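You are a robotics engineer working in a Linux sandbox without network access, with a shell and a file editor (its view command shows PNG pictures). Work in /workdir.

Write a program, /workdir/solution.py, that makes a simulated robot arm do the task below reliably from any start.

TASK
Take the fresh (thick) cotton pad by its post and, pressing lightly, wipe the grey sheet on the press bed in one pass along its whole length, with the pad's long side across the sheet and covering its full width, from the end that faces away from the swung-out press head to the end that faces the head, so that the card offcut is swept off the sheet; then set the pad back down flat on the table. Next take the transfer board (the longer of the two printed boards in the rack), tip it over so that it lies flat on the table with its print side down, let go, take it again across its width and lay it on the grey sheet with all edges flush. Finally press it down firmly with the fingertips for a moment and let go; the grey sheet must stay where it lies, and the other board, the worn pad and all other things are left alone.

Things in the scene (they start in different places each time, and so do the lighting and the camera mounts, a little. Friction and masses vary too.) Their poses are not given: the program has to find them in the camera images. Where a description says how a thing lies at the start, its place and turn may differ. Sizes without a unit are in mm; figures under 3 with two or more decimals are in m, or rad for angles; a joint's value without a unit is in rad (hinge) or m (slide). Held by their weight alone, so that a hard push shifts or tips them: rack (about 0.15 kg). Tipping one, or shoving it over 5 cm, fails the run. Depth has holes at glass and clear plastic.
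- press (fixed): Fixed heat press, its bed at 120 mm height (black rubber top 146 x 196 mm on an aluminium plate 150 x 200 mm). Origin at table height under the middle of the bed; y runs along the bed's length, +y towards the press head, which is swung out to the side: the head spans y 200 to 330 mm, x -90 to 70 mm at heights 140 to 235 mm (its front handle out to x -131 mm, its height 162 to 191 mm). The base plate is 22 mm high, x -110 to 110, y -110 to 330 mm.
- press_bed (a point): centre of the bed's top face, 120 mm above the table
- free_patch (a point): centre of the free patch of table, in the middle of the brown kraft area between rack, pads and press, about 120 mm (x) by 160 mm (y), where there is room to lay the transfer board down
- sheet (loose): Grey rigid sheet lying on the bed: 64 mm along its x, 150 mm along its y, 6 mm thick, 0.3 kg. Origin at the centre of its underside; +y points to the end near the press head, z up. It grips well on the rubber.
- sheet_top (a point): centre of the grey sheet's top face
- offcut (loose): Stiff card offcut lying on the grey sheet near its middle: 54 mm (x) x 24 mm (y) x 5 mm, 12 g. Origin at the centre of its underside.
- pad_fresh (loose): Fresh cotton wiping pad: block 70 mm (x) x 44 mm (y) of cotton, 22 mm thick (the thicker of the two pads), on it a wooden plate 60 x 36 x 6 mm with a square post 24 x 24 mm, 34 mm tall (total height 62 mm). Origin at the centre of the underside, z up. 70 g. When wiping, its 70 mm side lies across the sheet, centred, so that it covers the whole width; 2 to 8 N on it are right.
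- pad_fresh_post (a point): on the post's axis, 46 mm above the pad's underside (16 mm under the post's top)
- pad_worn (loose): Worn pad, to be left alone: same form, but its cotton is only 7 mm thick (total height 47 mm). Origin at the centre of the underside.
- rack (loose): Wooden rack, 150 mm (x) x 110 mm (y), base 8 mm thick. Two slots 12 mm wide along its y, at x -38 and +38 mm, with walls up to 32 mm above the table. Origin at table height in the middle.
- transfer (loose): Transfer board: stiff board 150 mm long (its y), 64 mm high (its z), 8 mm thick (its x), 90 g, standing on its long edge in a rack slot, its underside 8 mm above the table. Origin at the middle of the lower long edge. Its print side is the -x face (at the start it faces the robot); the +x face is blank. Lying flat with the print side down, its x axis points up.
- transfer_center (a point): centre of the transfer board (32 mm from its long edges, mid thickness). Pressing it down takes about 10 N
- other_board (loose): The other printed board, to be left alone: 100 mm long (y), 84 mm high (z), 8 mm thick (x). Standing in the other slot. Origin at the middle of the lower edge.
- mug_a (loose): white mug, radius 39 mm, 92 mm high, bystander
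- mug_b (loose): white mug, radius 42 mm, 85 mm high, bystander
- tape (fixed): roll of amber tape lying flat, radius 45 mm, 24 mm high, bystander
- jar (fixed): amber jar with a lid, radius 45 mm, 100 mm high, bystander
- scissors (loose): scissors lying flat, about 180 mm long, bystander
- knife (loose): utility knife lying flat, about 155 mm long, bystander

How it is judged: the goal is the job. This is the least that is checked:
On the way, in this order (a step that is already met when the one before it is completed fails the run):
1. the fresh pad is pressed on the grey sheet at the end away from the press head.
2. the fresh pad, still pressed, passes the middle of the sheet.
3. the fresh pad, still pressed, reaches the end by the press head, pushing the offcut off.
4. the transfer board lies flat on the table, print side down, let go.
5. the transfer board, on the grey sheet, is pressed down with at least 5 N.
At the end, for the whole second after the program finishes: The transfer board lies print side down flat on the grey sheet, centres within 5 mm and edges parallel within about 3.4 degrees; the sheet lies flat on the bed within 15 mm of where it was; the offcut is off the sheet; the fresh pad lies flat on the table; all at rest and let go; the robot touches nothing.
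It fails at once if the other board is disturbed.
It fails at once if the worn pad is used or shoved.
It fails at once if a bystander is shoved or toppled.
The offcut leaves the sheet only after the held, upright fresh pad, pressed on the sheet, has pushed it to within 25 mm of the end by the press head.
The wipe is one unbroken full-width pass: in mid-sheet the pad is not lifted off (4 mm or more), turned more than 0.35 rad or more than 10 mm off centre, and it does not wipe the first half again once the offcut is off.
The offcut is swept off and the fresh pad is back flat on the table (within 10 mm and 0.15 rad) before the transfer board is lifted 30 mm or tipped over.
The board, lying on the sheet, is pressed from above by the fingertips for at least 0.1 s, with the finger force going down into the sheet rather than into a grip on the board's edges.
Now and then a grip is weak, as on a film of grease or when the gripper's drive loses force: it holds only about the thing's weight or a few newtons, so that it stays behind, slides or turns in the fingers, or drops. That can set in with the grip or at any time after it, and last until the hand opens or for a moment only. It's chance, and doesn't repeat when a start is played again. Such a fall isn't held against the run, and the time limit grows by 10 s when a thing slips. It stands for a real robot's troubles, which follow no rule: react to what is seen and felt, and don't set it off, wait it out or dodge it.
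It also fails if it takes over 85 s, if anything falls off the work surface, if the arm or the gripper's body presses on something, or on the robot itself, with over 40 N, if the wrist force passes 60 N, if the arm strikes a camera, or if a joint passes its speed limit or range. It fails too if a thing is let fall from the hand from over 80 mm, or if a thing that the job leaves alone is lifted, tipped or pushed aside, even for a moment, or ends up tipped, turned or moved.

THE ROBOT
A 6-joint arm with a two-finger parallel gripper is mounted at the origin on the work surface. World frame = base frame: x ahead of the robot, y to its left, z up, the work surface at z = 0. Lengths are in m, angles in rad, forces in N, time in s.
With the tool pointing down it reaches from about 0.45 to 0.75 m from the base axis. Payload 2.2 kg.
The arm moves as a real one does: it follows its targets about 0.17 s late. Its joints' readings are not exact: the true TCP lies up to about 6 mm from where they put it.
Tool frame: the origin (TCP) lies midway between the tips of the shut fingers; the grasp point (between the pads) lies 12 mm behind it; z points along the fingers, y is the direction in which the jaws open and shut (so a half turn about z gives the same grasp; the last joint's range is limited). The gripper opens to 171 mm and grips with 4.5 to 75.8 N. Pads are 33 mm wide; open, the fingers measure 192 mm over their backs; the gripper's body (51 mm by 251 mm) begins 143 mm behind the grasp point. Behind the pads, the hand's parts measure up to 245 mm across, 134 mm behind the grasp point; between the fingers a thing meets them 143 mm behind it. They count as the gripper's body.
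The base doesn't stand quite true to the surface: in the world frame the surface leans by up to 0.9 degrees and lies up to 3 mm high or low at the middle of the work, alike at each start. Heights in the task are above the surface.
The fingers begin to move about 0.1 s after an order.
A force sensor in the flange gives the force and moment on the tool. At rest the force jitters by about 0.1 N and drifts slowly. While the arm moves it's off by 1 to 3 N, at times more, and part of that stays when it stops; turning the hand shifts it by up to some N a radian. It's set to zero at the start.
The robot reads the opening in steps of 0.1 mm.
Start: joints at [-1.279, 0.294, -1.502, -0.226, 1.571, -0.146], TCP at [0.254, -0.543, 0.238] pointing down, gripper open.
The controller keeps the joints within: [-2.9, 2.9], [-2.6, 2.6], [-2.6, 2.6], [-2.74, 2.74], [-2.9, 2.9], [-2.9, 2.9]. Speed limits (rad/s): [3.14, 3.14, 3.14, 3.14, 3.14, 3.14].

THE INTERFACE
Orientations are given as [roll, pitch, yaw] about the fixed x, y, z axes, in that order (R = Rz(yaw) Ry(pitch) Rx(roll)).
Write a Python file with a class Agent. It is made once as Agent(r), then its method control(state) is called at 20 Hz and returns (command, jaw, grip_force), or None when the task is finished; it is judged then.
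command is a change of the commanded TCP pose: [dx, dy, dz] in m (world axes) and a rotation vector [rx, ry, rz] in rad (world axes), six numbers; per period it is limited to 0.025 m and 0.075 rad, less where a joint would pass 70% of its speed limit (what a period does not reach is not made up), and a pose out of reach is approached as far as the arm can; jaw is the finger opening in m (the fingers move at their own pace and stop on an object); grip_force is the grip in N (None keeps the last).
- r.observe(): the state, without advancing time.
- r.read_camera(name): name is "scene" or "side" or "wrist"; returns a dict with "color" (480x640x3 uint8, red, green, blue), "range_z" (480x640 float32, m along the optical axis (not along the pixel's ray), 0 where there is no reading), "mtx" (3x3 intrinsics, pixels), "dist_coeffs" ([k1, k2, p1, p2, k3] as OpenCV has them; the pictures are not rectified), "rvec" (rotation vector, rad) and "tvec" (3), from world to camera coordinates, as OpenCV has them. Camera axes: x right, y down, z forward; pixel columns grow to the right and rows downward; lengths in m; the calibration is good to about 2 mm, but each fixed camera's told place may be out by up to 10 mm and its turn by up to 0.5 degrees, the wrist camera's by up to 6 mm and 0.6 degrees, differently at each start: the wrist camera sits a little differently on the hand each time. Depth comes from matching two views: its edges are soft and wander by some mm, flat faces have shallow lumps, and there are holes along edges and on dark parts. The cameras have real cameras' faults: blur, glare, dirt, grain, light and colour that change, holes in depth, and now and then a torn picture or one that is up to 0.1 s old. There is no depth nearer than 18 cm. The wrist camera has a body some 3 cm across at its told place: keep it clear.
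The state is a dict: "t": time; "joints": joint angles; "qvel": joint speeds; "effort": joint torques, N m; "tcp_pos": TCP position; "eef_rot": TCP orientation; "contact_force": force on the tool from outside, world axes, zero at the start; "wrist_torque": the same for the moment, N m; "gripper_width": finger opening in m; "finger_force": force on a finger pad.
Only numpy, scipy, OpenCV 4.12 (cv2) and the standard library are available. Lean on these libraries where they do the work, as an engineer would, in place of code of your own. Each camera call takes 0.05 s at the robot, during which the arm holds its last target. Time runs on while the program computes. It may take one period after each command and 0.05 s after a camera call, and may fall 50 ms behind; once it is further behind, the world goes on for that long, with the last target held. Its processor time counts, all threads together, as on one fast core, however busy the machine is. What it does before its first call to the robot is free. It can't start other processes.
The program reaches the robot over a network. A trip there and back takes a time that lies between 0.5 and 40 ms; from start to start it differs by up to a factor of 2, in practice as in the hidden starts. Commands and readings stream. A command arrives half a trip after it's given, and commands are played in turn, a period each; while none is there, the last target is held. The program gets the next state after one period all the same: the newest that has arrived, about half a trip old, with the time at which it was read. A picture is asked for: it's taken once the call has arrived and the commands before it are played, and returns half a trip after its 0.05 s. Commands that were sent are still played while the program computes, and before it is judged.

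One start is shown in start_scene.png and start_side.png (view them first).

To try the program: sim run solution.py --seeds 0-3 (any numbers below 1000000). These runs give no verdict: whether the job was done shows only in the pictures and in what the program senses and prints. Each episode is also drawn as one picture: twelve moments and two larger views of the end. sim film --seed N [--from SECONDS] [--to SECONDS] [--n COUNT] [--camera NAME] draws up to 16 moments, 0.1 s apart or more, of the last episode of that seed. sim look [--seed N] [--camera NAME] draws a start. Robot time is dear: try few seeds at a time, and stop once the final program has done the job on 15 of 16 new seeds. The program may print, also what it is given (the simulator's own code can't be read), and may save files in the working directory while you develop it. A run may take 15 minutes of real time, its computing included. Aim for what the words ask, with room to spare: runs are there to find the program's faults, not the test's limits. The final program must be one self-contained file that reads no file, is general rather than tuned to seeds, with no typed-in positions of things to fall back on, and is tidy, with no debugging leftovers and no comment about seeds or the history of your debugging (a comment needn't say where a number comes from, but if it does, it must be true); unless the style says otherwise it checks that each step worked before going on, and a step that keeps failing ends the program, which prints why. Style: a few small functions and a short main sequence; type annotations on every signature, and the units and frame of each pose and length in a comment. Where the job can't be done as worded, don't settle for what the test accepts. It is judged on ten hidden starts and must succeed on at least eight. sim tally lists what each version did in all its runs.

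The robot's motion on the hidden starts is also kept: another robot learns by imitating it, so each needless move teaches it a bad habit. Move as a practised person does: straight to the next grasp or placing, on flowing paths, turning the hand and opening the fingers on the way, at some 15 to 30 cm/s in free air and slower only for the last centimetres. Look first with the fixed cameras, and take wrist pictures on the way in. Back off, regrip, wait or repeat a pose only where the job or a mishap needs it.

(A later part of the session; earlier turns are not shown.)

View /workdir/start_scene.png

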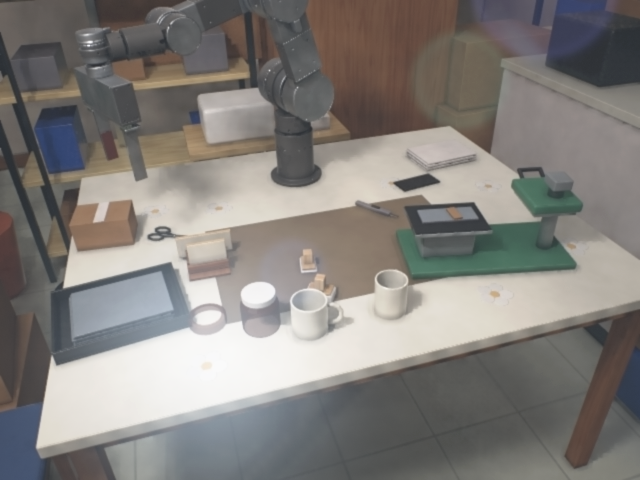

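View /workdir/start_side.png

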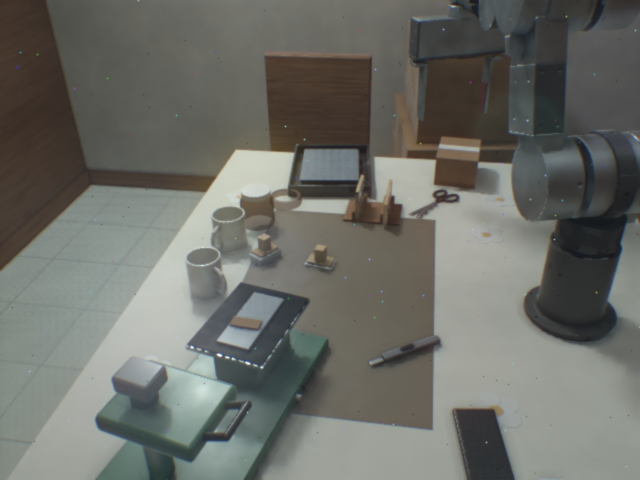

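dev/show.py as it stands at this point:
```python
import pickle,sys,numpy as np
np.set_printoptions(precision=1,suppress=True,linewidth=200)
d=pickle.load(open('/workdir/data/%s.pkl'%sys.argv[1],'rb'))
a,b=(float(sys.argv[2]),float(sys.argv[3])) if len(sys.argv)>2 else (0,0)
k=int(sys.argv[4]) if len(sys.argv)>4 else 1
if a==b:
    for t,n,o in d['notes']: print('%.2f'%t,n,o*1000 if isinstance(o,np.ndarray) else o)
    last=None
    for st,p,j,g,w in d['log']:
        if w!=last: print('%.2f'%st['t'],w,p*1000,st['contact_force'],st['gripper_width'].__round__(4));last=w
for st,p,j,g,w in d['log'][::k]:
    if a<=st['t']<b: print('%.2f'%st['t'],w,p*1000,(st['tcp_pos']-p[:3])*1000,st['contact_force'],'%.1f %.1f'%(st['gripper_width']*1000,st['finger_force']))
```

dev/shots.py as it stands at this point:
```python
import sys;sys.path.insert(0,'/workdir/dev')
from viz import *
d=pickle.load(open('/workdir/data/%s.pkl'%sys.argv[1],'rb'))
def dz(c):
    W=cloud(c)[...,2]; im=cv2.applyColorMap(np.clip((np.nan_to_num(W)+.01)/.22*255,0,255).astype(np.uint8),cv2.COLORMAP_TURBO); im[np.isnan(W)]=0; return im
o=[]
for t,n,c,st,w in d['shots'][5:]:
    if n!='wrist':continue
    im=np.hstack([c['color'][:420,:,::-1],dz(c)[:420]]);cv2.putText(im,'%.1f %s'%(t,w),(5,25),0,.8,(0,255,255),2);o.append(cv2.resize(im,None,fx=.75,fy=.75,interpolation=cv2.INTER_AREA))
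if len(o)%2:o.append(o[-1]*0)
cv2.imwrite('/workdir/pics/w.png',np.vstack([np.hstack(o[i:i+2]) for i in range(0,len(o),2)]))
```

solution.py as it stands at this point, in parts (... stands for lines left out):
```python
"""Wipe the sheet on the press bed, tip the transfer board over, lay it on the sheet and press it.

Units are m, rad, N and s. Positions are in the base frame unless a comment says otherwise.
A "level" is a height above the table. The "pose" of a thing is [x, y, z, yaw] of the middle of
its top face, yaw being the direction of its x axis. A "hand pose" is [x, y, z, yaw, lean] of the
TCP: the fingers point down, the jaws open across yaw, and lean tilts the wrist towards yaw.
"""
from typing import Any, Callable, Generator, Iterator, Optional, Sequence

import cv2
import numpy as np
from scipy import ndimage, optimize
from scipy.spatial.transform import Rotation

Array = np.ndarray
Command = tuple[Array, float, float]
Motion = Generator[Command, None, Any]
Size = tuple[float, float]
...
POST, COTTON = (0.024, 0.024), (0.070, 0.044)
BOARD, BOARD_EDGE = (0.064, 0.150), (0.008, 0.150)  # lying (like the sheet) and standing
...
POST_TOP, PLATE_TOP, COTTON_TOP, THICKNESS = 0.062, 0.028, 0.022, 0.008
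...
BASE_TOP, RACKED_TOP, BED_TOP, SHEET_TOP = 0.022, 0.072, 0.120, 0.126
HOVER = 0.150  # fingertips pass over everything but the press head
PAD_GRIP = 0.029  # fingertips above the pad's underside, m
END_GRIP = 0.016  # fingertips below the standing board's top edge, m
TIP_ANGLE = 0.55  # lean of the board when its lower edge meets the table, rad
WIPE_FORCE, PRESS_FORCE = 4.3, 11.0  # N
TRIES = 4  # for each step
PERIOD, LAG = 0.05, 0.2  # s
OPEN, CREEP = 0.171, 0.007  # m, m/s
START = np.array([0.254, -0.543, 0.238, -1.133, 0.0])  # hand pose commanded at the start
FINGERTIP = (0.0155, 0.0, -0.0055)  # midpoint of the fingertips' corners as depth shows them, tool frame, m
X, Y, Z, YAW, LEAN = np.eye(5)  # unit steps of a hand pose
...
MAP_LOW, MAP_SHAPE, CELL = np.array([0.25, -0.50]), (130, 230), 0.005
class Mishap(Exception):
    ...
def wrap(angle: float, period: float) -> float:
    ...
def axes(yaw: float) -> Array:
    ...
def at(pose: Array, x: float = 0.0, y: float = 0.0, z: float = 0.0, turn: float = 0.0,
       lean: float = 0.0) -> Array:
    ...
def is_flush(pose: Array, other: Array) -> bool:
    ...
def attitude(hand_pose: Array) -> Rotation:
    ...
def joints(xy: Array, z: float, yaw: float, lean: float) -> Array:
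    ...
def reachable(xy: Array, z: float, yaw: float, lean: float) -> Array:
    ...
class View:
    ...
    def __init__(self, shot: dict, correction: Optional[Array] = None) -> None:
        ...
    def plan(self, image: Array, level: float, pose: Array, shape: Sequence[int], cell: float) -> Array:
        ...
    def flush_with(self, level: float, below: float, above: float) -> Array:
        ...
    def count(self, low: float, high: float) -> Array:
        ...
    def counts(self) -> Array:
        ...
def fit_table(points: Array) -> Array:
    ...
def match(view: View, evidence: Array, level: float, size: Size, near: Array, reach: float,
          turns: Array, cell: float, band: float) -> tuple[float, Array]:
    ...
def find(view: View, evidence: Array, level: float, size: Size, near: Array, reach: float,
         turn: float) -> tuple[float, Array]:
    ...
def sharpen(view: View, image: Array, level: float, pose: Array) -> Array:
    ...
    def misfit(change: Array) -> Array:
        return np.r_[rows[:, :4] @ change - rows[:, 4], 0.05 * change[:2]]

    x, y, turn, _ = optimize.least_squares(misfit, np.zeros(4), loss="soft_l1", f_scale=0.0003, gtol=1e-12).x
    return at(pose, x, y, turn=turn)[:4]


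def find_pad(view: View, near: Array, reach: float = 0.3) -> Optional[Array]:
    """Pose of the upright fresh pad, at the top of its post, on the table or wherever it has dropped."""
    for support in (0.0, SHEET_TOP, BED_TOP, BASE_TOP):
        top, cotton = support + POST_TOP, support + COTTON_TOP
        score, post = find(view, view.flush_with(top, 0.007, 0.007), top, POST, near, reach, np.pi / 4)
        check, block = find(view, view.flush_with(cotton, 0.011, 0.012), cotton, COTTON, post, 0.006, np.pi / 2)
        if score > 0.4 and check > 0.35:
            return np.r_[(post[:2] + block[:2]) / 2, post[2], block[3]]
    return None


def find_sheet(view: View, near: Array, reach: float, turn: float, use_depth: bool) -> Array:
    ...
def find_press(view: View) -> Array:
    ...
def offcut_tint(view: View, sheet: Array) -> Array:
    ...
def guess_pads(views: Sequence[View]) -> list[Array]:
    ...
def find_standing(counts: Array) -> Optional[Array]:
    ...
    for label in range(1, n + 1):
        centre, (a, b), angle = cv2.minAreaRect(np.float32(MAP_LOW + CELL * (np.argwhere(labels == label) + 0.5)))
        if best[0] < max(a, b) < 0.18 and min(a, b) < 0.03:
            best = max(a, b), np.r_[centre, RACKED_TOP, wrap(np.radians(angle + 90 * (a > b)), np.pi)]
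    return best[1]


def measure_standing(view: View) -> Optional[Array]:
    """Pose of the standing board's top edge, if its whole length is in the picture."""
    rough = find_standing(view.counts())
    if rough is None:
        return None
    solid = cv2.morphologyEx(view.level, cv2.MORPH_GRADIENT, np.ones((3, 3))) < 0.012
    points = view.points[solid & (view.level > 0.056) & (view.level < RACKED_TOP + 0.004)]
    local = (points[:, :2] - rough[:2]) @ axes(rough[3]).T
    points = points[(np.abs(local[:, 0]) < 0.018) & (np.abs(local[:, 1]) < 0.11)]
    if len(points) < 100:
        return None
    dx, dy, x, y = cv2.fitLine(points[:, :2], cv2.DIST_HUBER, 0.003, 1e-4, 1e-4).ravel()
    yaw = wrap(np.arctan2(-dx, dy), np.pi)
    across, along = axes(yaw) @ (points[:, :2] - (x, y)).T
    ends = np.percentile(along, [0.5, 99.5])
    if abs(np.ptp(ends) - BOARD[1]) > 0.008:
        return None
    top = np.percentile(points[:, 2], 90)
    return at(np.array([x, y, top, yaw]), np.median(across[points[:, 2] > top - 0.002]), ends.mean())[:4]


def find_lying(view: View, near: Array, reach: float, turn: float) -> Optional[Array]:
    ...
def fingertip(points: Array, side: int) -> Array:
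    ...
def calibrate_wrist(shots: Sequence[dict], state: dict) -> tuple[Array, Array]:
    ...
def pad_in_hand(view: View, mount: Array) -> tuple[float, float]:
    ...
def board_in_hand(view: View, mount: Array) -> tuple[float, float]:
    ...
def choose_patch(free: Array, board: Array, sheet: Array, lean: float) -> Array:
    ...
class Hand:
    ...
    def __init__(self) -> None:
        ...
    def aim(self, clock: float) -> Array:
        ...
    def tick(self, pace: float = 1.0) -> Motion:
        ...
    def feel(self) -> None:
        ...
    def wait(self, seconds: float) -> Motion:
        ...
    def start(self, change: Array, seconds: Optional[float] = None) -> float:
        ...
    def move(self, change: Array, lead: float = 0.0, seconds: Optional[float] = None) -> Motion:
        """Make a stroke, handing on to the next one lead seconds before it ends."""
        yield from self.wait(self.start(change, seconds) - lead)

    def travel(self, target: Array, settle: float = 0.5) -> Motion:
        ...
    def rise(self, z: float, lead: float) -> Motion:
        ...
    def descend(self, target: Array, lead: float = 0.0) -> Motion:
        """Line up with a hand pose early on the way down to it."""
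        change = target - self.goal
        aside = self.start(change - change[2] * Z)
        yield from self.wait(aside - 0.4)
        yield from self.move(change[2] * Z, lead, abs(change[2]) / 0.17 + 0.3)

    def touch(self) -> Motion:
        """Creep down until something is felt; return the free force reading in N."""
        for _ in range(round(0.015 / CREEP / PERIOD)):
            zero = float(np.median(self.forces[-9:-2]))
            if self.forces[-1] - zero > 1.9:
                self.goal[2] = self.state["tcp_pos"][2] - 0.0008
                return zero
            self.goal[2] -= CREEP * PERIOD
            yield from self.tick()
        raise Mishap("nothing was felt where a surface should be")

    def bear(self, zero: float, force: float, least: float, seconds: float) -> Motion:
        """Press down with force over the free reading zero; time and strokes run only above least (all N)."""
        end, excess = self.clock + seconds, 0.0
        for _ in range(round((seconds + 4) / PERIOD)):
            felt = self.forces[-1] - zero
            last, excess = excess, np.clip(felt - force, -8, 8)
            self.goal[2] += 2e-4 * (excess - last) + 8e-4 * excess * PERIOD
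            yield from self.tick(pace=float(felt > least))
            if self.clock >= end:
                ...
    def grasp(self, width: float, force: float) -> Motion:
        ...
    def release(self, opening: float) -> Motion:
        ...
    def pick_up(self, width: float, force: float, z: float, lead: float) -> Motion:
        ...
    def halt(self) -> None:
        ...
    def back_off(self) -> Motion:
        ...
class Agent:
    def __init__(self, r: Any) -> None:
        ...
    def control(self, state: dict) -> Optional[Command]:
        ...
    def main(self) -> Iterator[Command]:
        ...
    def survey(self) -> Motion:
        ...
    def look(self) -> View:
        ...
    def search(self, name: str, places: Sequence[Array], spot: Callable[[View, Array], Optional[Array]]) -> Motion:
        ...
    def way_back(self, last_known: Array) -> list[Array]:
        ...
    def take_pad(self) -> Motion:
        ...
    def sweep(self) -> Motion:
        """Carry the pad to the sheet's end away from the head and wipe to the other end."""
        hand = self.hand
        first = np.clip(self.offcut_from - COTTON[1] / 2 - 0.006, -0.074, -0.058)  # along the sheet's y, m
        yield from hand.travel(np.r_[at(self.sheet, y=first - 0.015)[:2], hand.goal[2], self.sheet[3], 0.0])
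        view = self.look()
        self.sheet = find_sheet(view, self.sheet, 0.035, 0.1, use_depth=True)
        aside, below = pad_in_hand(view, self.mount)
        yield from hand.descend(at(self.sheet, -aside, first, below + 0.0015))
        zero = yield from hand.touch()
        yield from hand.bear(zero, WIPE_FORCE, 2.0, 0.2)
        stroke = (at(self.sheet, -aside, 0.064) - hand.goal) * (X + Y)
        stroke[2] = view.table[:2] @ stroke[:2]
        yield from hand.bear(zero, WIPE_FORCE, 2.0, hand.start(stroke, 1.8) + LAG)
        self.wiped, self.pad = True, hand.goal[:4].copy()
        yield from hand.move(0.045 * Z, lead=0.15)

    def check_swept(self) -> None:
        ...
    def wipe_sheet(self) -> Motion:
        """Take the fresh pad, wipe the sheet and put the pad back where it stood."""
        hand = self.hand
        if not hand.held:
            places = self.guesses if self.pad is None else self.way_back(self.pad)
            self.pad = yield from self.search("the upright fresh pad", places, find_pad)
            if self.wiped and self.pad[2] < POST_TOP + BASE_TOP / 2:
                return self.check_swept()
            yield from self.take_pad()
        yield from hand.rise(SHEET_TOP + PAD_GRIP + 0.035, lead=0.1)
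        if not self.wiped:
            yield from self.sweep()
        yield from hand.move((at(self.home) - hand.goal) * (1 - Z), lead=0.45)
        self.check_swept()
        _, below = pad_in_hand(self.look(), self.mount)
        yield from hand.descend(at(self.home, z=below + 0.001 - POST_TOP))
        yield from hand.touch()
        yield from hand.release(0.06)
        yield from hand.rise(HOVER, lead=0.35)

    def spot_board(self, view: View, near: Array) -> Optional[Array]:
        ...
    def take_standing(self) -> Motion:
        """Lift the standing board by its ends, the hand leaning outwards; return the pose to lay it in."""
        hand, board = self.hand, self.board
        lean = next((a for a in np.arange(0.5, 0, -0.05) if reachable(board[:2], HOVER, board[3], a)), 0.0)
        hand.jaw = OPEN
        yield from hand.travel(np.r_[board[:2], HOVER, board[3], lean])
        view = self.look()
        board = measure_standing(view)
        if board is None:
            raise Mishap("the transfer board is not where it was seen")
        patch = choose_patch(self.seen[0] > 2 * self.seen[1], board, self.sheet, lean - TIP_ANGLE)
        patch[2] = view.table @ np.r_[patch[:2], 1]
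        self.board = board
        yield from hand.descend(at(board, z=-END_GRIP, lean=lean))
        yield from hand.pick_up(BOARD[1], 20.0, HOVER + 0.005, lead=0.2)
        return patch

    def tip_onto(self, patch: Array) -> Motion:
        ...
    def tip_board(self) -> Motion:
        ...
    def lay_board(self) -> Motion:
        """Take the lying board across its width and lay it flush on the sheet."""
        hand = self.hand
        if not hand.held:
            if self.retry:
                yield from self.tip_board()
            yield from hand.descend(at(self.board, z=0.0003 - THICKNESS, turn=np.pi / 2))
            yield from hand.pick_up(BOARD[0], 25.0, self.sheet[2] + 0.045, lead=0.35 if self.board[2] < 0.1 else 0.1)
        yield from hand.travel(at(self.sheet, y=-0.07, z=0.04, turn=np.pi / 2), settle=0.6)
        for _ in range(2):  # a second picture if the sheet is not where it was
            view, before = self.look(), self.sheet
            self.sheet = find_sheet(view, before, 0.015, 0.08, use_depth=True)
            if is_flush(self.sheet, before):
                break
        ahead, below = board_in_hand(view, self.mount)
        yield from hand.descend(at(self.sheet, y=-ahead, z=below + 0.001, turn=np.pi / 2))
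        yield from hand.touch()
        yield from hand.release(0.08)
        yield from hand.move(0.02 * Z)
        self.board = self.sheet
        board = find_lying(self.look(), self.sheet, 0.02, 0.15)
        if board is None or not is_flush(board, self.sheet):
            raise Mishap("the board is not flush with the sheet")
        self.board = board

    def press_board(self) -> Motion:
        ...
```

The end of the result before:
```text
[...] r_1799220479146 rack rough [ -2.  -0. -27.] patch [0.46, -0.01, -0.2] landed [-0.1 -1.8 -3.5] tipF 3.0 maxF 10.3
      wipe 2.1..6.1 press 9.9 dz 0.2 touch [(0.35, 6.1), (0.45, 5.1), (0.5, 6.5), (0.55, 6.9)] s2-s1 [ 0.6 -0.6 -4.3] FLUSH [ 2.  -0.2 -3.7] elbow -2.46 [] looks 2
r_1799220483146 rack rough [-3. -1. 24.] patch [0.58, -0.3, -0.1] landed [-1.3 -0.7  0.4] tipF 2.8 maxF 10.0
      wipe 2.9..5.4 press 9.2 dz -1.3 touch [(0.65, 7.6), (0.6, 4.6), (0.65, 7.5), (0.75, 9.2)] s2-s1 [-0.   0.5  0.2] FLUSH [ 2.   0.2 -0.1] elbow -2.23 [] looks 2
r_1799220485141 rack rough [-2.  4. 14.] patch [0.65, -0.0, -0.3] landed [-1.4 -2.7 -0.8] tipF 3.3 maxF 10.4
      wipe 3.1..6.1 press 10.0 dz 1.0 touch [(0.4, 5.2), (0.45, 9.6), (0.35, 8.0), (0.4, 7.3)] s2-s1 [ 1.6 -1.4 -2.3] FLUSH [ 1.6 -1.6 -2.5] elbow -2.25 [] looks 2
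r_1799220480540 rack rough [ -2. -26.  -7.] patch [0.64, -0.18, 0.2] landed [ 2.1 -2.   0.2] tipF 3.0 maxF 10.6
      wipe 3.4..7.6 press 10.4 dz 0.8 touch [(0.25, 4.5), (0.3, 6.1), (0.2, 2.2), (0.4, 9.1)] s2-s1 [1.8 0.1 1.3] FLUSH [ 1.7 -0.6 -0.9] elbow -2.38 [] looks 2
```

```bash
cd /workdir; cat > dev/t8.py <<'E'
import sys;sys.path.insert(0,'/workdir')
from solution import *
import pickle
np.set_printoptions(precision=1,suppress=True,linewidth=250)
rows=[]
for n in sys.argv[1:]:
    d=pickle.load(open('/workdir/data/%s.pkl'%n,'rb'));L=d['log']
    N=lambda k:[x[2] for x in d['notes'] if x[1]==k and x[2] is not None]
    sh=N('find_sheet')[-1];T=[l for l in L if l[4] in('lay_board/touch','lay_board/release')]
    print(n,'inhand',np.array(N('board_in_hand')[-1])*1000,np.array(N('pad_in_hand')).ravel()*1000,'err',*[(axes(sh[3])@(l[0]['tcp_pos']-l[1][:3])[:2]*1000) for l in T[::2]])
    t=np.array([l[0]['t'] for l in L]);P=np.array([l[0]['tcp_pos'] for l in L]);v=np.linalg.norm(np.diff(P,axis=0),axis=1)/np.diff(t)
    R=Rotation.from_euler('xyz',[l[0]['eef_rot'] for l in L]);w=(R[1:]*R[:-1].inv()).magnitude()/np.diff(t)
    im=np.full((200,1800,3),255,np.uint8)
    for y in(.15,.3): im[int(195-y*450)]=200
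    for s in range(0,36,5): im[:,s*50]=200
    for a,c in((v*450,(200,0,0)),(w*80,(0,150,0)),(P[1:,2]*450,(0,0,220))): cv2.polylines(im,[np.int32(np.c_[t[1:]*50,195-a])],False,c,1,cv2.LINE_AA)
    for s in d['shots']: cv2.circle(im,(int(s[0]*50),8),3,(0,0,0),-1)
    rows.append(im)
cv2.imwrite('/workdir/pics/w.png',np.vstack(rows[:5]))
E
python3 dev/t8.py $(cat dev/names); wc -l solution.py
```

View /workdir/pics/w.png

```text
r_1799220449438 inhand [1.1 4.7] [-0.1 30.2 -0.1 30.2] err [ -0.9 -10.5] [-1.3 -3.1] [ 0.3 -1.3] [ 0.8 -1. ] [ 1.4 -0.8] [ 1.8 -0.6] [ 1.9 -0.6]
r_1799220447339 inhand [2.6 1.6] [ 0.8 30.5  0.7 30.5] err [-0.9 -9.7] [-1.4 -3. ] [ 0.3 -1.5] [ 1.  -1.1] [ 1.7 -1. ] [ 2.2 -0.8] [ 1.9 -0.5]
r_1799220446409 inhand [2.1 2.1] [ 0.8 31.6  0.7 31.6] err [ -0.1 -10.8] [-0.8 -3.2] [-0.1 -1.4] [ 0.8 -1.1] [ 0.7 -1. ] [ 0.9 -1. ] [ 1.5 -1. ] [ 0.3 -0.6]
r_1799220448843 inhand [1.5 2. ] [ 0.3 31.4  0.1 31.4] err [  0.1 -11.4] [-0.7 -3.6] [-0.1 -1.4] [ 0.8 -1. ] [ 0.7 -0.9] [ 0.9 -0.9] [ 1.5 -0.9] [ 0.3 -0.6]
r_1799220479146 inhand [0.8 1.3] [-0.5 30.3 -0.7 30.4] err [ -0.8 -11.1] [-1.5 -3.5] [ 0.1 -1.5] [ 0.7 -1. ] [ 1.2 -0.8] [ 1.7 -0.6] [ 2.1 -0.3] [ 0.6 -0.5]
r_1799220483146 inhand [0.1 2.7] [-1.  31.9 -1.2 31.8] err [  0.  -14.1] [-0.9 -4.9] [-0.2 -1.8] [ 1.1 -0.8] [ 1.6 -0.6] [ 1.1 -0.6] [ 1.  -0.6] [ 1.6 -0.4] [ 1.7 -0.2]
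r_1799220485141 inhand [2.  1.1] [-0.7 30.1 -0.6 30. ] err [ 0.3 -9.7] [-0.6 -2.5] [-0.1 -1.4] [ 0.8 -1.5] [ 1.4 -1.6] [ 1.3 -1.4]
r_1799220480540 inhand [1.5 0.9] [ 0.  30.1  0.6 29.6] err [ -0.1 -12.3] [-0.9 -4.6] [ 0.5 -1.4] [ 1.1 -0.5] [ 0.8 -0.2]
775 solution.py
```

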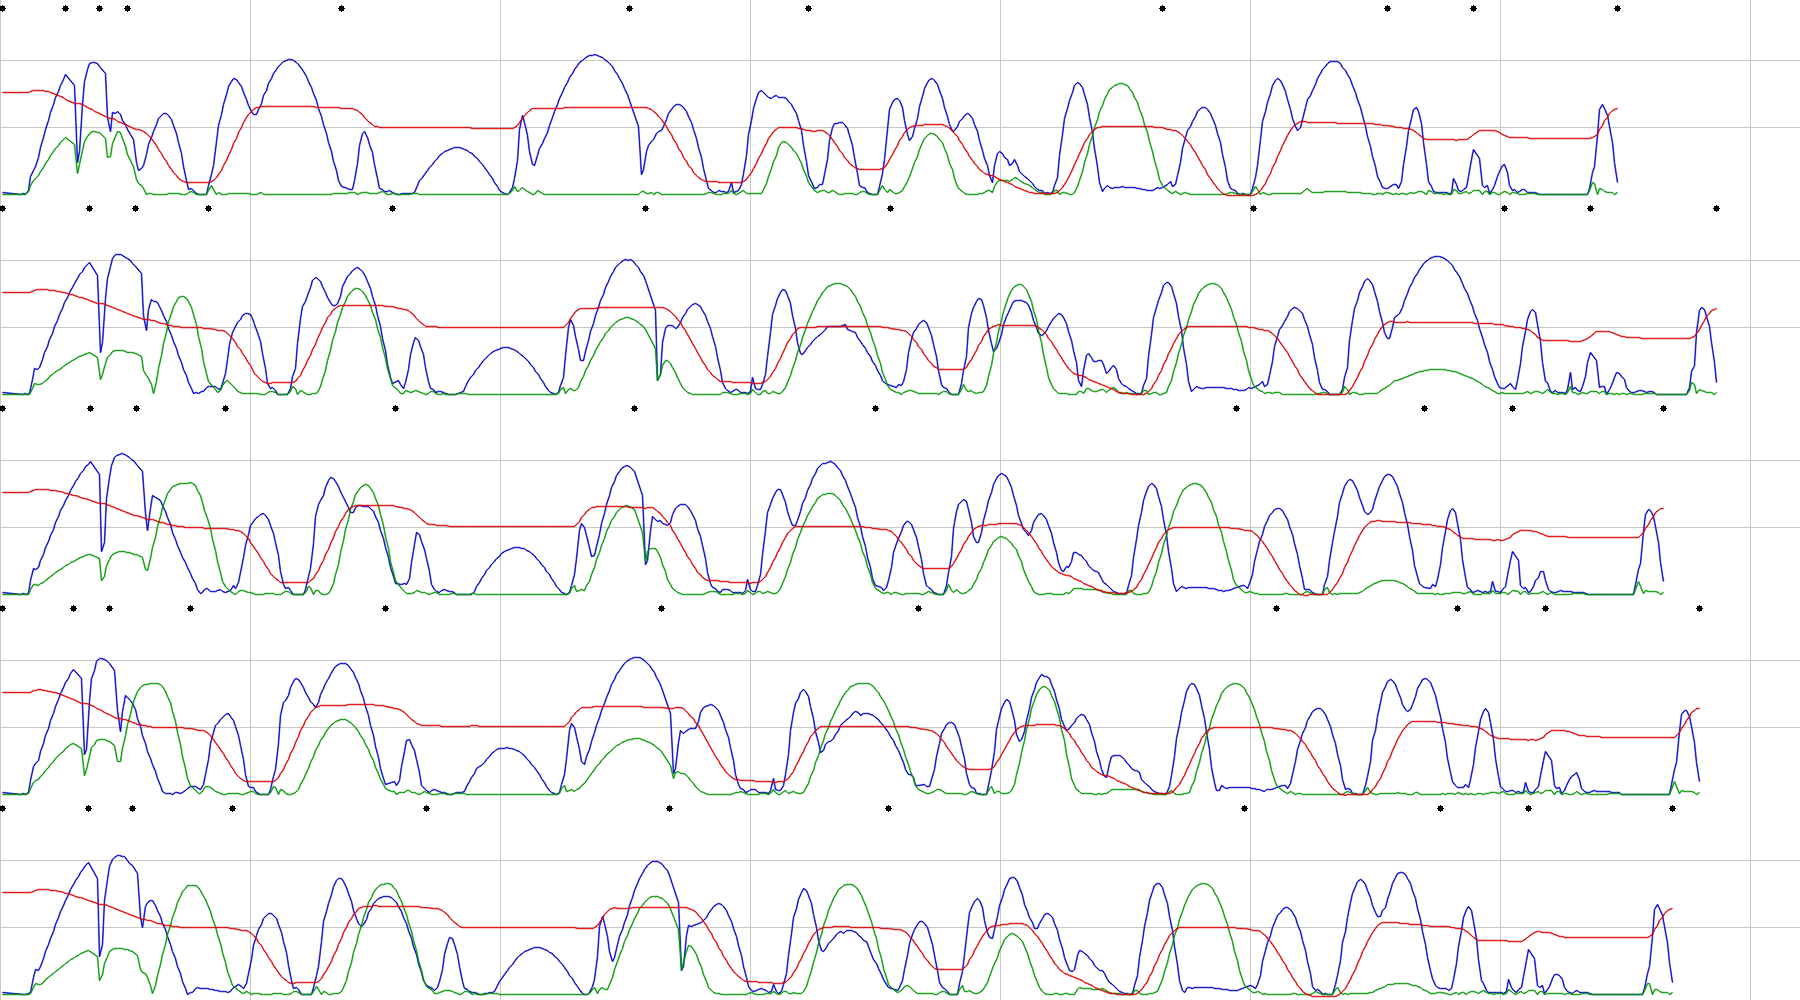

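```bash
cd /workdir; python3 dev/show.py r_1799220449438 | grep -e find_lying -e in_hand; python3 dev/show.py r_1799220449438 24.3 25.7 | cut -c1-160; python3 dev/show.py r_1799220449438 27.7 29.6 | cut -c1-160;  python3 dev/shots.py r_1799220449438
```

View /workdir/pics/w.png

```text
6.83 pad_in_hand (np.float32(-0.00011494942), np.float32(0.030224362))
12.59 pad_in_hand (np.float32(-6.936677e-05), np.float32(0.030213168))
23.24 find_lying [ 617.9 -194.6    5.4    0.2]
27.76 board_in_hand (np.float64(0.0010765934093148657), np.float32(0.004673063))
29.48 find_lying [621.8 244.4 126.3  42.4]
24.31 lay_board/descend/move/wait [ 617.9 -194.6   -0.8 1571.     0. ] [-0.3  0.2 22. ] [ 0.3  0.8 -0.1] 92.0 0.0
24.36 lay_board/descend/move/wait [ 617.9 -194.6   -2.2 1571.     0. ] [-0.5  0.3 16.5] [ 0.   0.7 -0.3] 92.0 0.0
24.41 lay_board/descend/move/wait [ 617.9 -194.6   -2.3 1571.     0. ] [-0.6  0.3 10.9] [ 0.6  0.8 -0.1] 92.0 0.0
24.46 lay_board/pick_up/grasp [ 617.9 -194.6   -2.3 1571.     0. ] [-0.8  0.4  6.4] [ 0.4  1.1 -0.7] 92.0 0.0
24.51 lay_board/pick_up/grasp [ 617.9 -194.6   -2.3 1571.     0. ] [-0.7  0.3  3.3] [ 0.4  0.9 -0.7] 92.0 0.0
24.56 lay_board/pick_up/grasp [ 617.9 -194.6   -2.3 1571.     0. ] [-0.4  0.1  1.8] [ 0.9  0.9 -0.3] 92.0 0.0
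24.61 lay_board/pick_up/grasp [ 617.9 -194.6   -2.3 1571.     0. ] [ 0.1 -0.2  1.4] [ 0.7  0.5 -0.1] 90.6 0.0
24.66 lay_board/pick_up/grasp [ 617.9 -194.6   -2.3 1571.     0. ] [ 0.7 -0.4  1.6] [1.  0.5 0. ] 86.0 0.0
24.71 lay_board/pick_up/grasp [ 617.9 -194.6   -2.3 1571.     0. ] [ 1.  -0.6  1.8] [0.7 0.7 0.2] 80.3 0.0
24.76 lay_board/pick_up/grasp [ 617.9 -194.6   -2.3 1571.     0. ] [ 1.1 -0.7  1.9] [0.7 0.7 0.1] 74.1 0.0
24.81 lay_board/pick_up/grasp [ 617.9 -194.6   -2.3 1571.     0. ] [ 1.1 -0.7  1.8] [0.4 1.  0.1] 67.8 0.0
24.86 lay_board/pick_up [ 617.9 -194.6   -1.3 1571.     0. ] [ 1.1 -0.7  0.7] [-0.1  1.1  1.9] 63.7 25.0
24.91 lay_board/pick_up [ 617.9 -194.6    1.7 1571.     0. ] [ 1.1 -0.7 -2.4] [-0.6  1.5  3. ] 63.7 25.0
24.96 lay_board/pick_up [ 617.9 -194.6    6.6 1571.     0. ] [ 1.1 -0.7 -7.3] [-0.5  1.4  2.9] 63.7 25.0
25.01 lay_board/pick_up [ 617.9 -194.6   13.4 1571.     0. ] [  1.1  -0.7 -14.1] [1.2 1.1 1.8] 63.7 25.0
25.06 lay_board/pick_up [ 617.9 -194.6   21.8 1571.     0. ] [  0.4  -0.5 -22.4] [ 1.6  1.  -0.1] 63.7 25.0
25.11 lay_board/pick_up [ 617.9 -194.6   31.6 1571.     0. ] [ -1.3   0.2 -31.6] [ 0.8  1.  -2.8] 63.7 25.0
25.16 lay_board/pick_up/wait [ 617.9 -194.6   42.6 1571.     0. ] [ -2.4   0.7 -39.6] [ 0.3  1.1 -3.7] 63.7 25.0
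25.21 lay_board/pick_up/wait [ 617.9 -194.6   54.6 1571.     0. ] [ -2.2   0.7 -45.4] [ 0.1  0.8 -2.9] 63.7 25.0
25.26 lay_board/pick_up/wait [ 617.9 -194.6   67.2 1571.     0. ] [ -1.7   0.4 -49.8] [ 1.1  1.4 -2.6] 63.7 25.0
25.31 lay_board/pick_up/wait [ 617.9 -194.6   80.1 1571.     0. ] [ -1.4   0.3 -53.5] [ 1.7  1.1 -2. ] 63.7 25.0
25.36 lay_board/pick_up/wait [ 617.9 -194.6   93.  1571.     0. ] [ -1.2   0.2 -56.1] [ 1.  -0.  -2.9] 63.7 25.0
25.41 lay_board/pick_up/wait [ 617.9 -194.6  105.6 1571.     0. ] [ -0.9   0.1 -57.4] [ 1.1  0.1 -2.6] 63.7 25.0
25.46 lay_board/pick_up/wait [ 617.9 -194.6  117.6 1571.     0. ] [ -0.7  -0.  -57.2] [ 1.3  0.3 -2. ] 63.7 25.0
25.51 lay_board/travel/move/wait [ 617.9 -194.   128.7 1571.1    0. ] [ -0.4  -0.8 -55.6] [ 0.4  0.9 -2.2] 63.7 25.0
25.56 lay_board/travel/move/wait [ 617.9 -192.1  138.6 1571.3    0. ] [ -0.1  -2.7 -52.6] [ 0.1  0.4 -2.1] 63.7 25.0
25.61 lay_board/travel/move/wait [ 618.  -189.1  147.1 1571.7    0. ] [  0.1  -5.9 -48.3] [ 1.   0.9 -1.4] 63.7 25.0
25.66 lay_board/travel/move/wait [ 618.  -184.9  153.9 1572.2    0. ] [  0.3 -10.2 -42.8] [ 0.4  0.8 -0.2] 63.7 25.0
27.71 lay_board/travel/wait [ 622.5  175.8  149.9 1617.1    0. ] [ 0.4 -1.5  4.8] [ 0.6  0.4 -0.8] 62.3 62.5
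27.76 lay_board/descend/wait [ 622.4  177.1  149.  1617.     0. ] [ 1.1 -2.6  5.4] [-0.   0.5 -0. ] 62.3 62.5
27.88 lay_board/descend/wait [ 622.3  181.   148.3 1616.9    0. ] [ 0.8 -6.3  3.6] [ 0.6  0.8 -1. ] 62.3 62.5
27.93 lay_board/descend/wait [ 622.1  187.1  147.6 1616.8    0. ] [  0.6 -12.4   3.2] [ 0.3  0.2 -1.1] 62.3 62.5
27.98 lay_board/descend/move/wait [ 621.8  195.1  146.3 1616.5    0. ] [  1.  -19.9   4. ] [ 0.5 -0.1 -0.9] 62.3 62.5
28.02 lay_board/descend/move/wait [ 621.5  204.1  143.8 1616.3    0. ] [  1.5 -27.5   6.1] [ 1.2 -1.1 -0.3] 62.3 62.5
28.07 lay_board/descend/move/wait [ 621.1  213.6  140.4 1616.1    0. ] [  1.4 -33.8   8.5] [ 0.8 -1.1 -1.1] 62.3 62.5
28.12 lay_board/descend/move/wait [ 620.8  222.8  136.4 1615.8    0. ] [  1.3 -37.7  11.3] [ 0.3 -0.8 -1.2] 62.3 62.5
28.18 lay_board/descend/move/wait [ 620.5  231.   132.3 1615.6    0. ] [  1.7 -38.8  14.4] [ 0.5  0.  -0.7] 62.3 62.5
28.23 lay_board/descend/move/wait [ 620.3  237.5  128.6 1615.4    0. ] [  2.2 -37.   16.5] [ 0.6  0.5 -0.6] 62.3 62.5
28.27 lay_board/descend/move/wait [ 620.1  241.8  125.8 1615.3    0. ] [  2.1 -32.2  16.6] [0.9 0.7 0.7] 62.3 62.5
28.32 lay_board/descend/move/wait [ 620.1  243.6  124.1 1615.3    0. ] [  1.5 -25.1  14.3] [0.2 1.8 0.7] 62.3 62.5
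28.38 lay_board/descend/move/wait [ 620.1  243.6  123.8 1615.3    0. ] [  0.5 -17.2  10.2] [ 0.5  2.3 -0.6] 62.3 62.5
28.43 lay_board/touch [ 620.1  243.6  123.5 1615.3    0. ] [ -0.4 -10.6   6.3] [ 0.2  1.5 -1.8] 62.3 62.5
28.48 lay_board/touch [ 620.1  243.6  123.1 1615.3    0. ] [-1.  -5.8  3.2] [ 0.4  1.6 -1.8] 62.3 62.5
28.52 lay_board/touch [ 620.1  243.6  122.8 1615.3    0. ] [-1.2 -3.1  1.5] [ 0.1  1.4 -0.1] 62.3 62.5
28.57 lay_board/touch [ 620.1  243.6  122.4 1615.3    0. ] [-0.4 -1.9  1.7] [ 0.5  0.5 -0.3] 62.3 62.5
28.62 lay_board/touch [ 620.1  243.6  122.1 1615.3    0. ] [ 0.3 -1.3  2.3] [ 0.6  0.4 -0.2] 62.3 62.5
28.68 lay_board/touch [ 620.1  243.6  121.7 1615.3    0. ] [ 0.6 -1.1  2.7] [0.2 0.6 0. ] 62.3 62.5
28.73 lay_board/touch [ 620.1  243.6  121.4 1615.3    0. ] [ 0.9 -1.   2.9] [ 0.5  0.5 -0.3] 62.3 62.5
28.77 lay_board/touch [ 620.1  243.6  121.  1615.3    0. ] [ 1.1 -0.9  3.2] [0.5 0.4 0.1] 62.3 62.5
28.82 lay_board/touch [ 620.1  243.6  120.7 1615.3    0. ] [ 1.4 -0.7  3.5] [0.1 0.1 0.1] 62.3 62.5
28.88 lay_board/release [ 620.1  243.6  123.2 1615.3    0. ] [ 1.6 -0.6  0.8] [ 0.1 -0.2  2. ] 62.3 62.5
28.93 lay_board/release [ 620.1  243.6  123.2 1615.3    0. ] [ 1.9 -0.5  0.8] [-0.4  0.1  3.7] 62.3 62.5
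28.98 lay_board/release [ 620.1  243.6  123.2 1615.3    0. ] [ 2.  -0.4  0.8] [-0.3 -0.1  5.4] 62.3 62.5
29.02 lay_board/release [ 620.1  243.6  123.2 1615.3    0. ] [ 1.9 -0.5  0.7] [1.1 0.6 1.3] 63.8 0.1
29.07 lay_board/release [ 620.1  243.6  123.2 1615.3    0. ] [ 0.7 -0.7 -0.6] [ 0.2  0.4 -0.2] 68.3 0.0
29.12 lay_board/move/wait [ 620.1  243.6  124.2 1615.3    0. ] [-0.2 -0.8 -2.5] [ 0.3  0.6 -0.9] 74.0 0.0
29.18 lay_board/move/wait [ 620.1  243.6  127.2 1615.3    0. ] [-0.  -0.7 -4.9] [0.7 0.3 0.4] 77.9 0.0
29.23 lay_board/move/wait [ 620.1  243.6  131.3 1615.3    0. ] [ 0.2 -0.7 -8.7] [0.8 0.5 0.5] 79.3 0.0
29.27 lay_board/move/wait [ 620.1  243.6  135.9 1615.3    0. ] [ -0.4  -0.8 -13.4] [ 0.6  0.5 -0.2] 79.7 0.0
29.32 lay_board/move/wait [ 620.1  243.6  139.9 1615.3    0. ] [ -1.1  -0.9 -16.9] [ 0.7  0.7 -1.3] 79.9 0.0
29.38 lay_board/move/wait [ 620.1  243.6  142.5 1615.3    0. ] [ -1.3  -1.  -17.4] [ 0.3  0.8 -2.2] 80.0 0.0
29.43 lay_board/move/wait [ 620.1  243.6  143.2 1615.3    0. ] [ -0.9  -0.9 -14.2] [ 0.7  0.6 -1.8] 80.0 0.0
29.48 press_board/wait [ 620.1  243.6  143.2 1615.3    0. ] [ 0.1 -0.6 -9.3] [0.6 0.3 0.2] 80.0 0.0
29.59 press_board/wait [ 620.1  243.6  143.2 1615.3    0. ] [ 1.9 -0.1  0.1] [0.6 1.1 1.3] 80.0 0.0
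```

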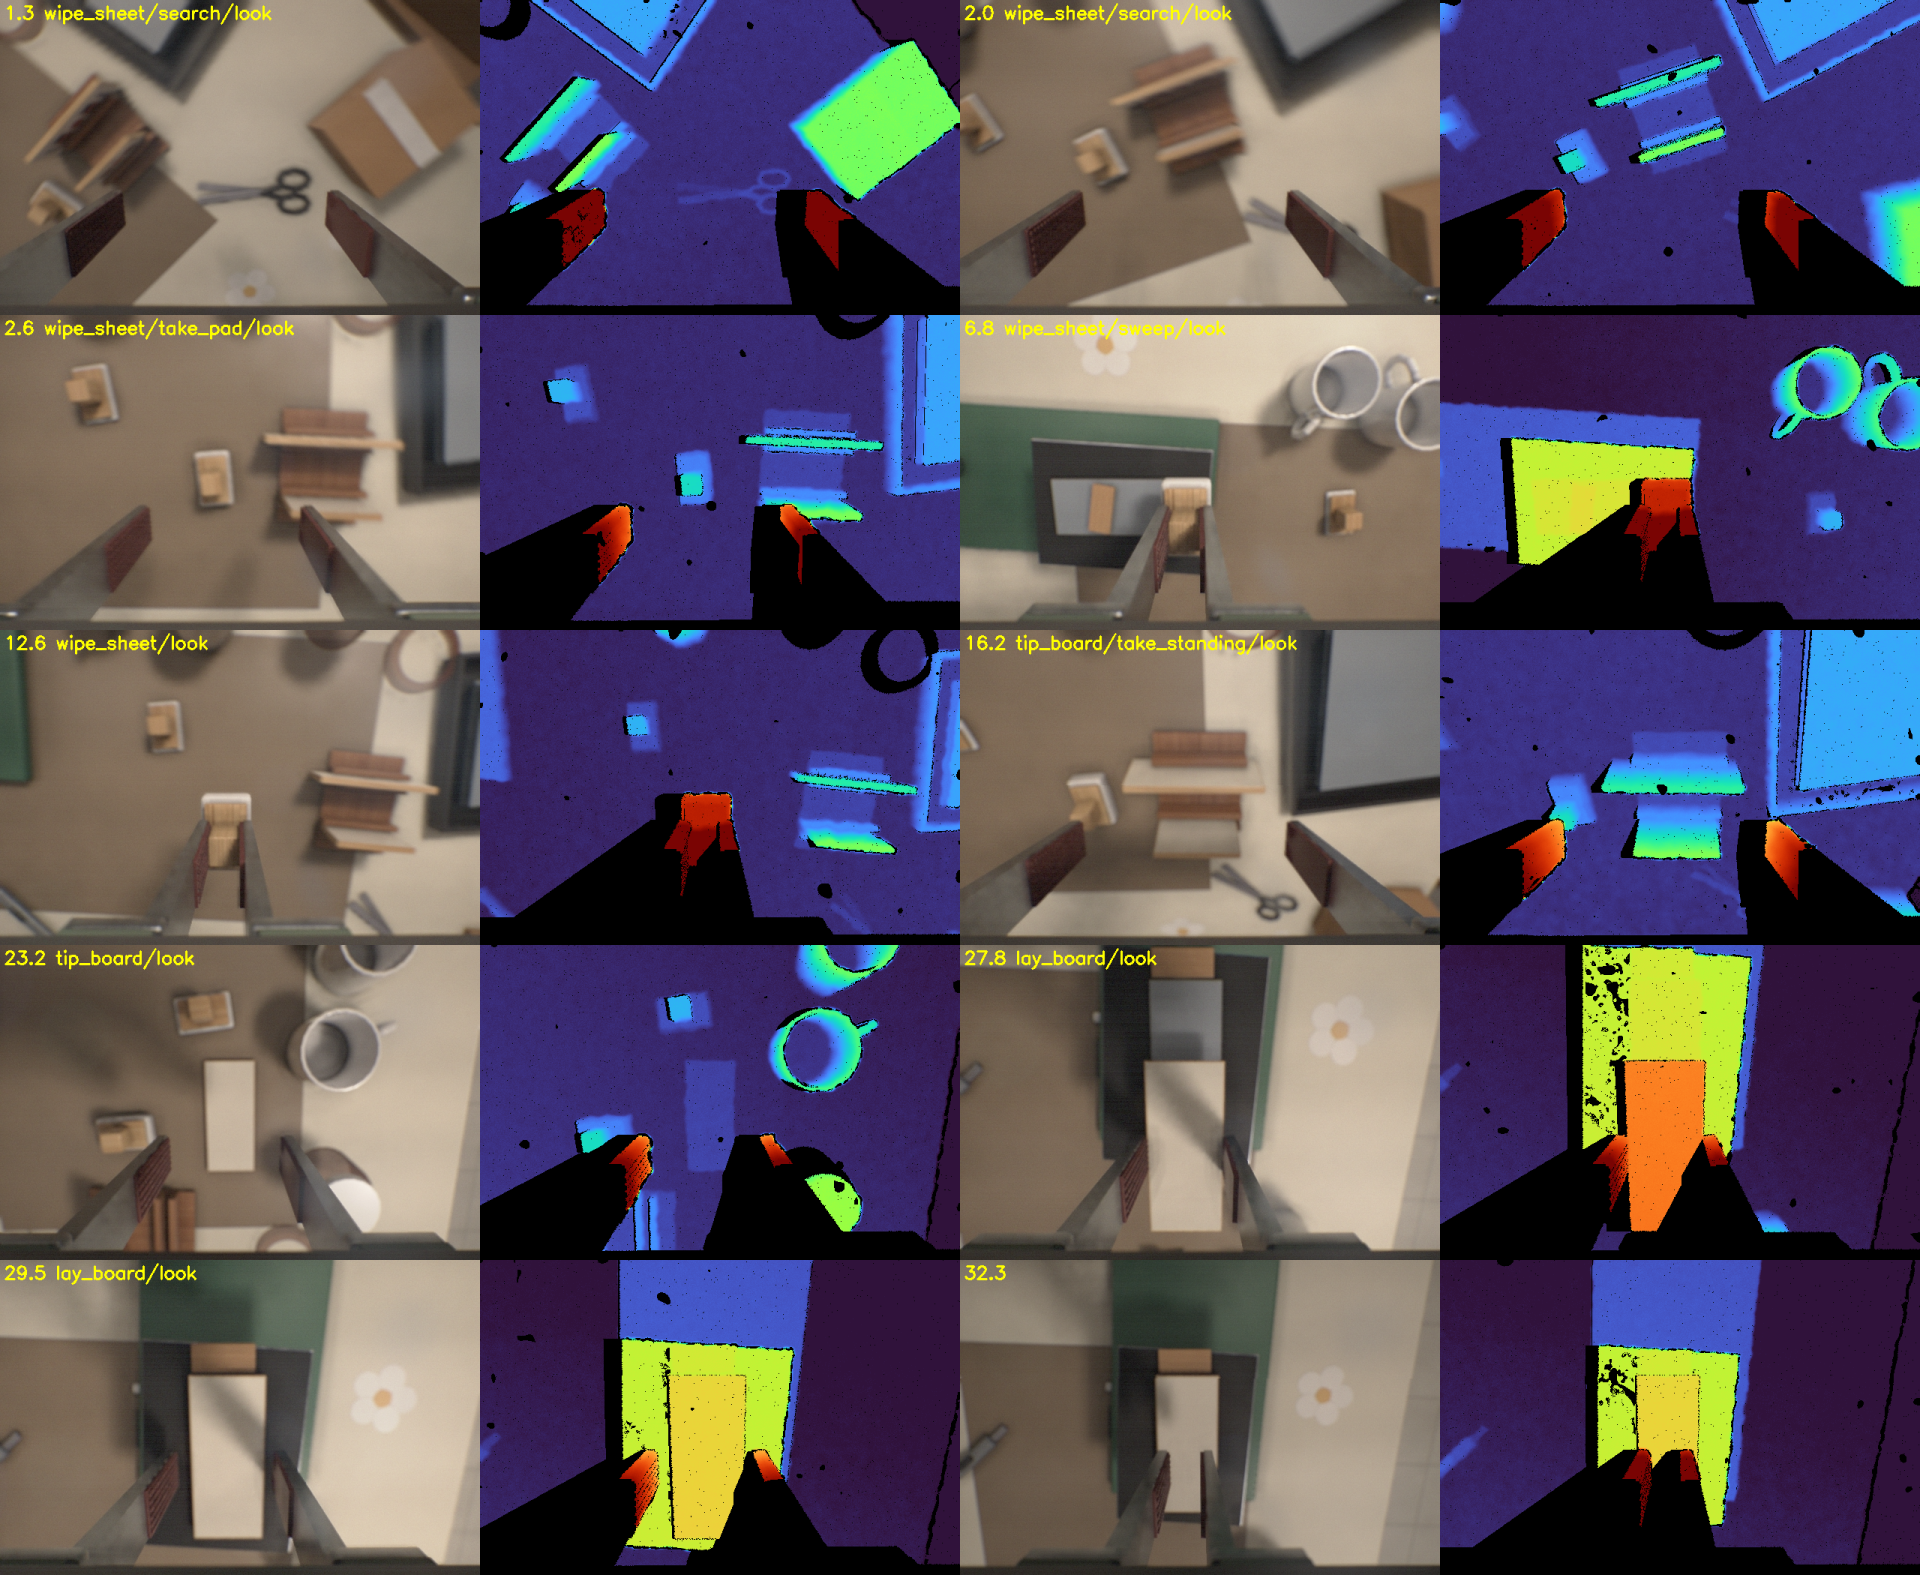

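```bash
cd /workdir; python3 - <<'E'
s=open('solution.py').read()
def rep(a,b,n=1):
    global s
    assert s.count(a)>=1,a
    s=s.replace(a,b)
def between(a,b,new):
    global s
    i=s.index(a); j=s.index(b,i) if b else len(s)
    s=s[:i]+new+s[j:]
rep('''        """Make a stroke, handing on to the next one lead seconds before it ends."""
        yield from self.wait(self.start(change, seconds) - lead)
''','''        """Make a stroke, handing on to the next one lead (s) before all strokes have ended."""
        self.start(change, seconds)
        yield from self.wait(max(end for _, _, end in self.strokes) - self.clock - lead)
''')
rep('''def find_pad(view: View, near: Array, reach: float = 0.3) -> Optional[Array]:
    """Pose of the upright fresh pad, at the top of its post, on the table or wherever it has dropped."""
    for support in (0.0, SHEET_TOP, BED_TOP, BASE_TOP):''','''def find_pad(view: View, near: Array, reach: float = 0.3,
             supports: Sequence[float] = (0.0, SHEET_TOP, BED_TOP, BASE_TOP)) -> Optional[Array]:
    """Pose of the fresh pad, at the top of its post, standing on one of the levels in supports."""
    for support in supports:''')
rep('''            places = self.guesses if self.pad is None else self.way_back(self.pad)
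            self.pad = yield from self.search("the upright fresh pad", places, find_pad)
''','''            if self.pad is None:
                self.pad = yield from self.search("the fresh pad", self.guesses, partial(find_pad, supports=[0.0]))
            else:
                self.pad = yield from self.search("the upright fresh pad", self.way_back(self.pad), find_pad)
''')
rep("from typing import","from functools import partial\nfrom typing import")
rep('''        self.check_swept()
        _, below''','''        _, below''')
rep('''        yield from hand.touch()
        yield from hand.release(0.06)''','''        yield from hand.touch()
        yield from hand.tick()
        self.check_swept()
        yield from hand.release(0.06)''')
between("    def touch(self)","    def bear(",'''    def touch(self) -> Motion:
        """Creep down, steering against sideways drift, until something is felt; return the free reading, N."""
        spot = self.goal[:2].copy()
        for i in range(round(0.015 / CREEP / PERIOD)):
            zero, tcp = float(np.median(self.forces[-9:-2])), self.state["tcp_pos"]
            if self.forces[-1] - zero > 1.9:
                self.goal[2] = tcp[2] - 0.0008
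                return zero
            if i * PERIOD >= LAG:
                self.goal[:2] += 0.5 * (spot + 1.5 * np.clip(spot - tcp[:2], -0.001, 0.001) - self.goal[:2])
            self.goal[2] -= CREEP * PERIOD
            yield from self.tick()
        raise Mishap("nothing was felt where a surface should be")

''')
rep("z=below + 0.001, turn=np.pi / 2","z=below + 0.0018, turn=np.pi / 2")
open('solution.py','w').write(s)
E
python3 - <<'E'
import re
s=open('/workdir/dev/sum.py').read()
s=re.sub(r"    weak=\[.*\n","    weak=[(round(l[0]['t'],1),l[4]) for l,p in zip(L[1:],L) if (l[3]>2.4*p[3] and p[2]==0) or ('pick_up/release' in l[4] and l[4]!=p[4])]\n",s)
open('/workdir/dev/sum.py','w').write(s)
E
cat > dev/t9.py <<'E'
import sys;sys.path.insert(0,'/workdir')
from solution import *
import pickle,glob
np.set_printoptions(precision=0,suppress=True,linewidth=250)
seen=set()
for f in sorted(glob.glob('/workdir/data/r_*.pkl')):
    d=pickle.load(open(f,'rb'));N=lambda k:[x[2] for x in d['notes'] if x[1]==k and x[2] is not None]
    p,b,sh=N('find_pad')[-1],N('measure_standing')[-1],N('find_sheet')[1];k=tuple((p[:2]*50).round())
    if k in seen: continue
    seen.add(k);print('pad',p[:2]*1000,'in board frame',axes(b[3])@(p-b)[:2]*1000,'in sheet frame',axes(sh[3])@(p-sh)[:2]*1000,'board',b[[0,1,3]]*1000,'sheet',sh[[0,1,3]]*1000)
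E
python3 dev/t9.py
```

```text
pad [519. -65.] in board frame [-38. 166.] in sheet frame [ 147. -189.] board [ 509. -235. -283.] sheet [ 440.  161. -322.]
pad [571.  43.] in board frame [159. 280.] in sheet frame [-191. -183.] board [ 473. -264.  207.] sheet [621. 303. 618.]
pad [673. -63.] in board frame [ 68. 347.] in sheet frame [ 205. -251.] board [ 489. -366. -353.] sheet [ 557.  240. -319.]
pad [570. -48.] in board frame [144. 230.] in sheet frame [ -92. -222.] board [ 504. -311.  313.] sheet [602. 190. 262.]
pad [610.  47.] in board frame [-40. 337.] in sheet frame [ 102. -207.] board [ 500. -273. -449.] sheet [506. 253.  10.]
pad [556.  81.] in board frame [134. 276.] in sheet frame [  67. -169.] board [ 549. -226.  428.] sheet [483. 247.  39.]
pad [590. -73.] in board frame [128. 171.] in sheet frame [  63. -204.] board [ 499. -266.  204.] sheet [ 570.  140. -205.]
pad [691. -31.] in board frame [276. 163.] in sheet frame [ 207. -173.] board [ 402. -171.  -84.] sheet [ 508.  167. -130.]
pad [657.   8.] in board frame [156. 244.] in sheet frame [ -17. -212.] board [ 467. -210. -149.] sheet [597. 213. 366.]
pad [612. -90.] in board frame [101. 297.] in sheet frame [  37. -203.] board [ 442. -353. -248.] sheet [571. 112.  21.]
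pad [576. -27.] in board frame [168. 165.] in sheet frame [  61. -216.] board [ 462. -233.  293.] sheet [ 540.  195. -114.]
pad [563. -90.] in board frame [ 61. 156.] in sheet frame [  56. -221.] board [ 466. -225. -251.] sheet [ 581.  138. -328.]
pad [482.  52.] in board frame [181. 190.] in sheet frame [  45. -189.] board [ 453. -209.  650.] sheet [ 475.  246. -196.]
pad [651. -70.] in board frame [208.  -6.] in sheet frame [  51. -328.] board [ 482. -193.  659.] sheet [564. 251. 108.]
pad [ 637. -253.] in board frame [160. 208.] in sheet frame [  81. -394.] board [ 375. -281. -809.] sheet [519. 132.  95.]
pad [ 479. -207.] in board frame [-55. 135.] in sheet frame [-161. -446.] board [ 529. -344.  -41.] sheet [619. 246.  46.]
pad [584. -68.] in board frame [ 61. 144.] in sheet frame [ -10. -304.] board [ 503. -202. -138.] sheet [618. 234. -80.]
pad [ 605. -137.] in board frame [229. 125.] in sheet frame [ 184. -223.] board [ 373. -256.  -24.] sheet [ 457.  111. -156.]
pad [481. -95.] in board frame [ -4. 211.] in sheet frame [-285. -266.] board [ 482. -306.  -14.] sheet [551. 290. 641.]
```

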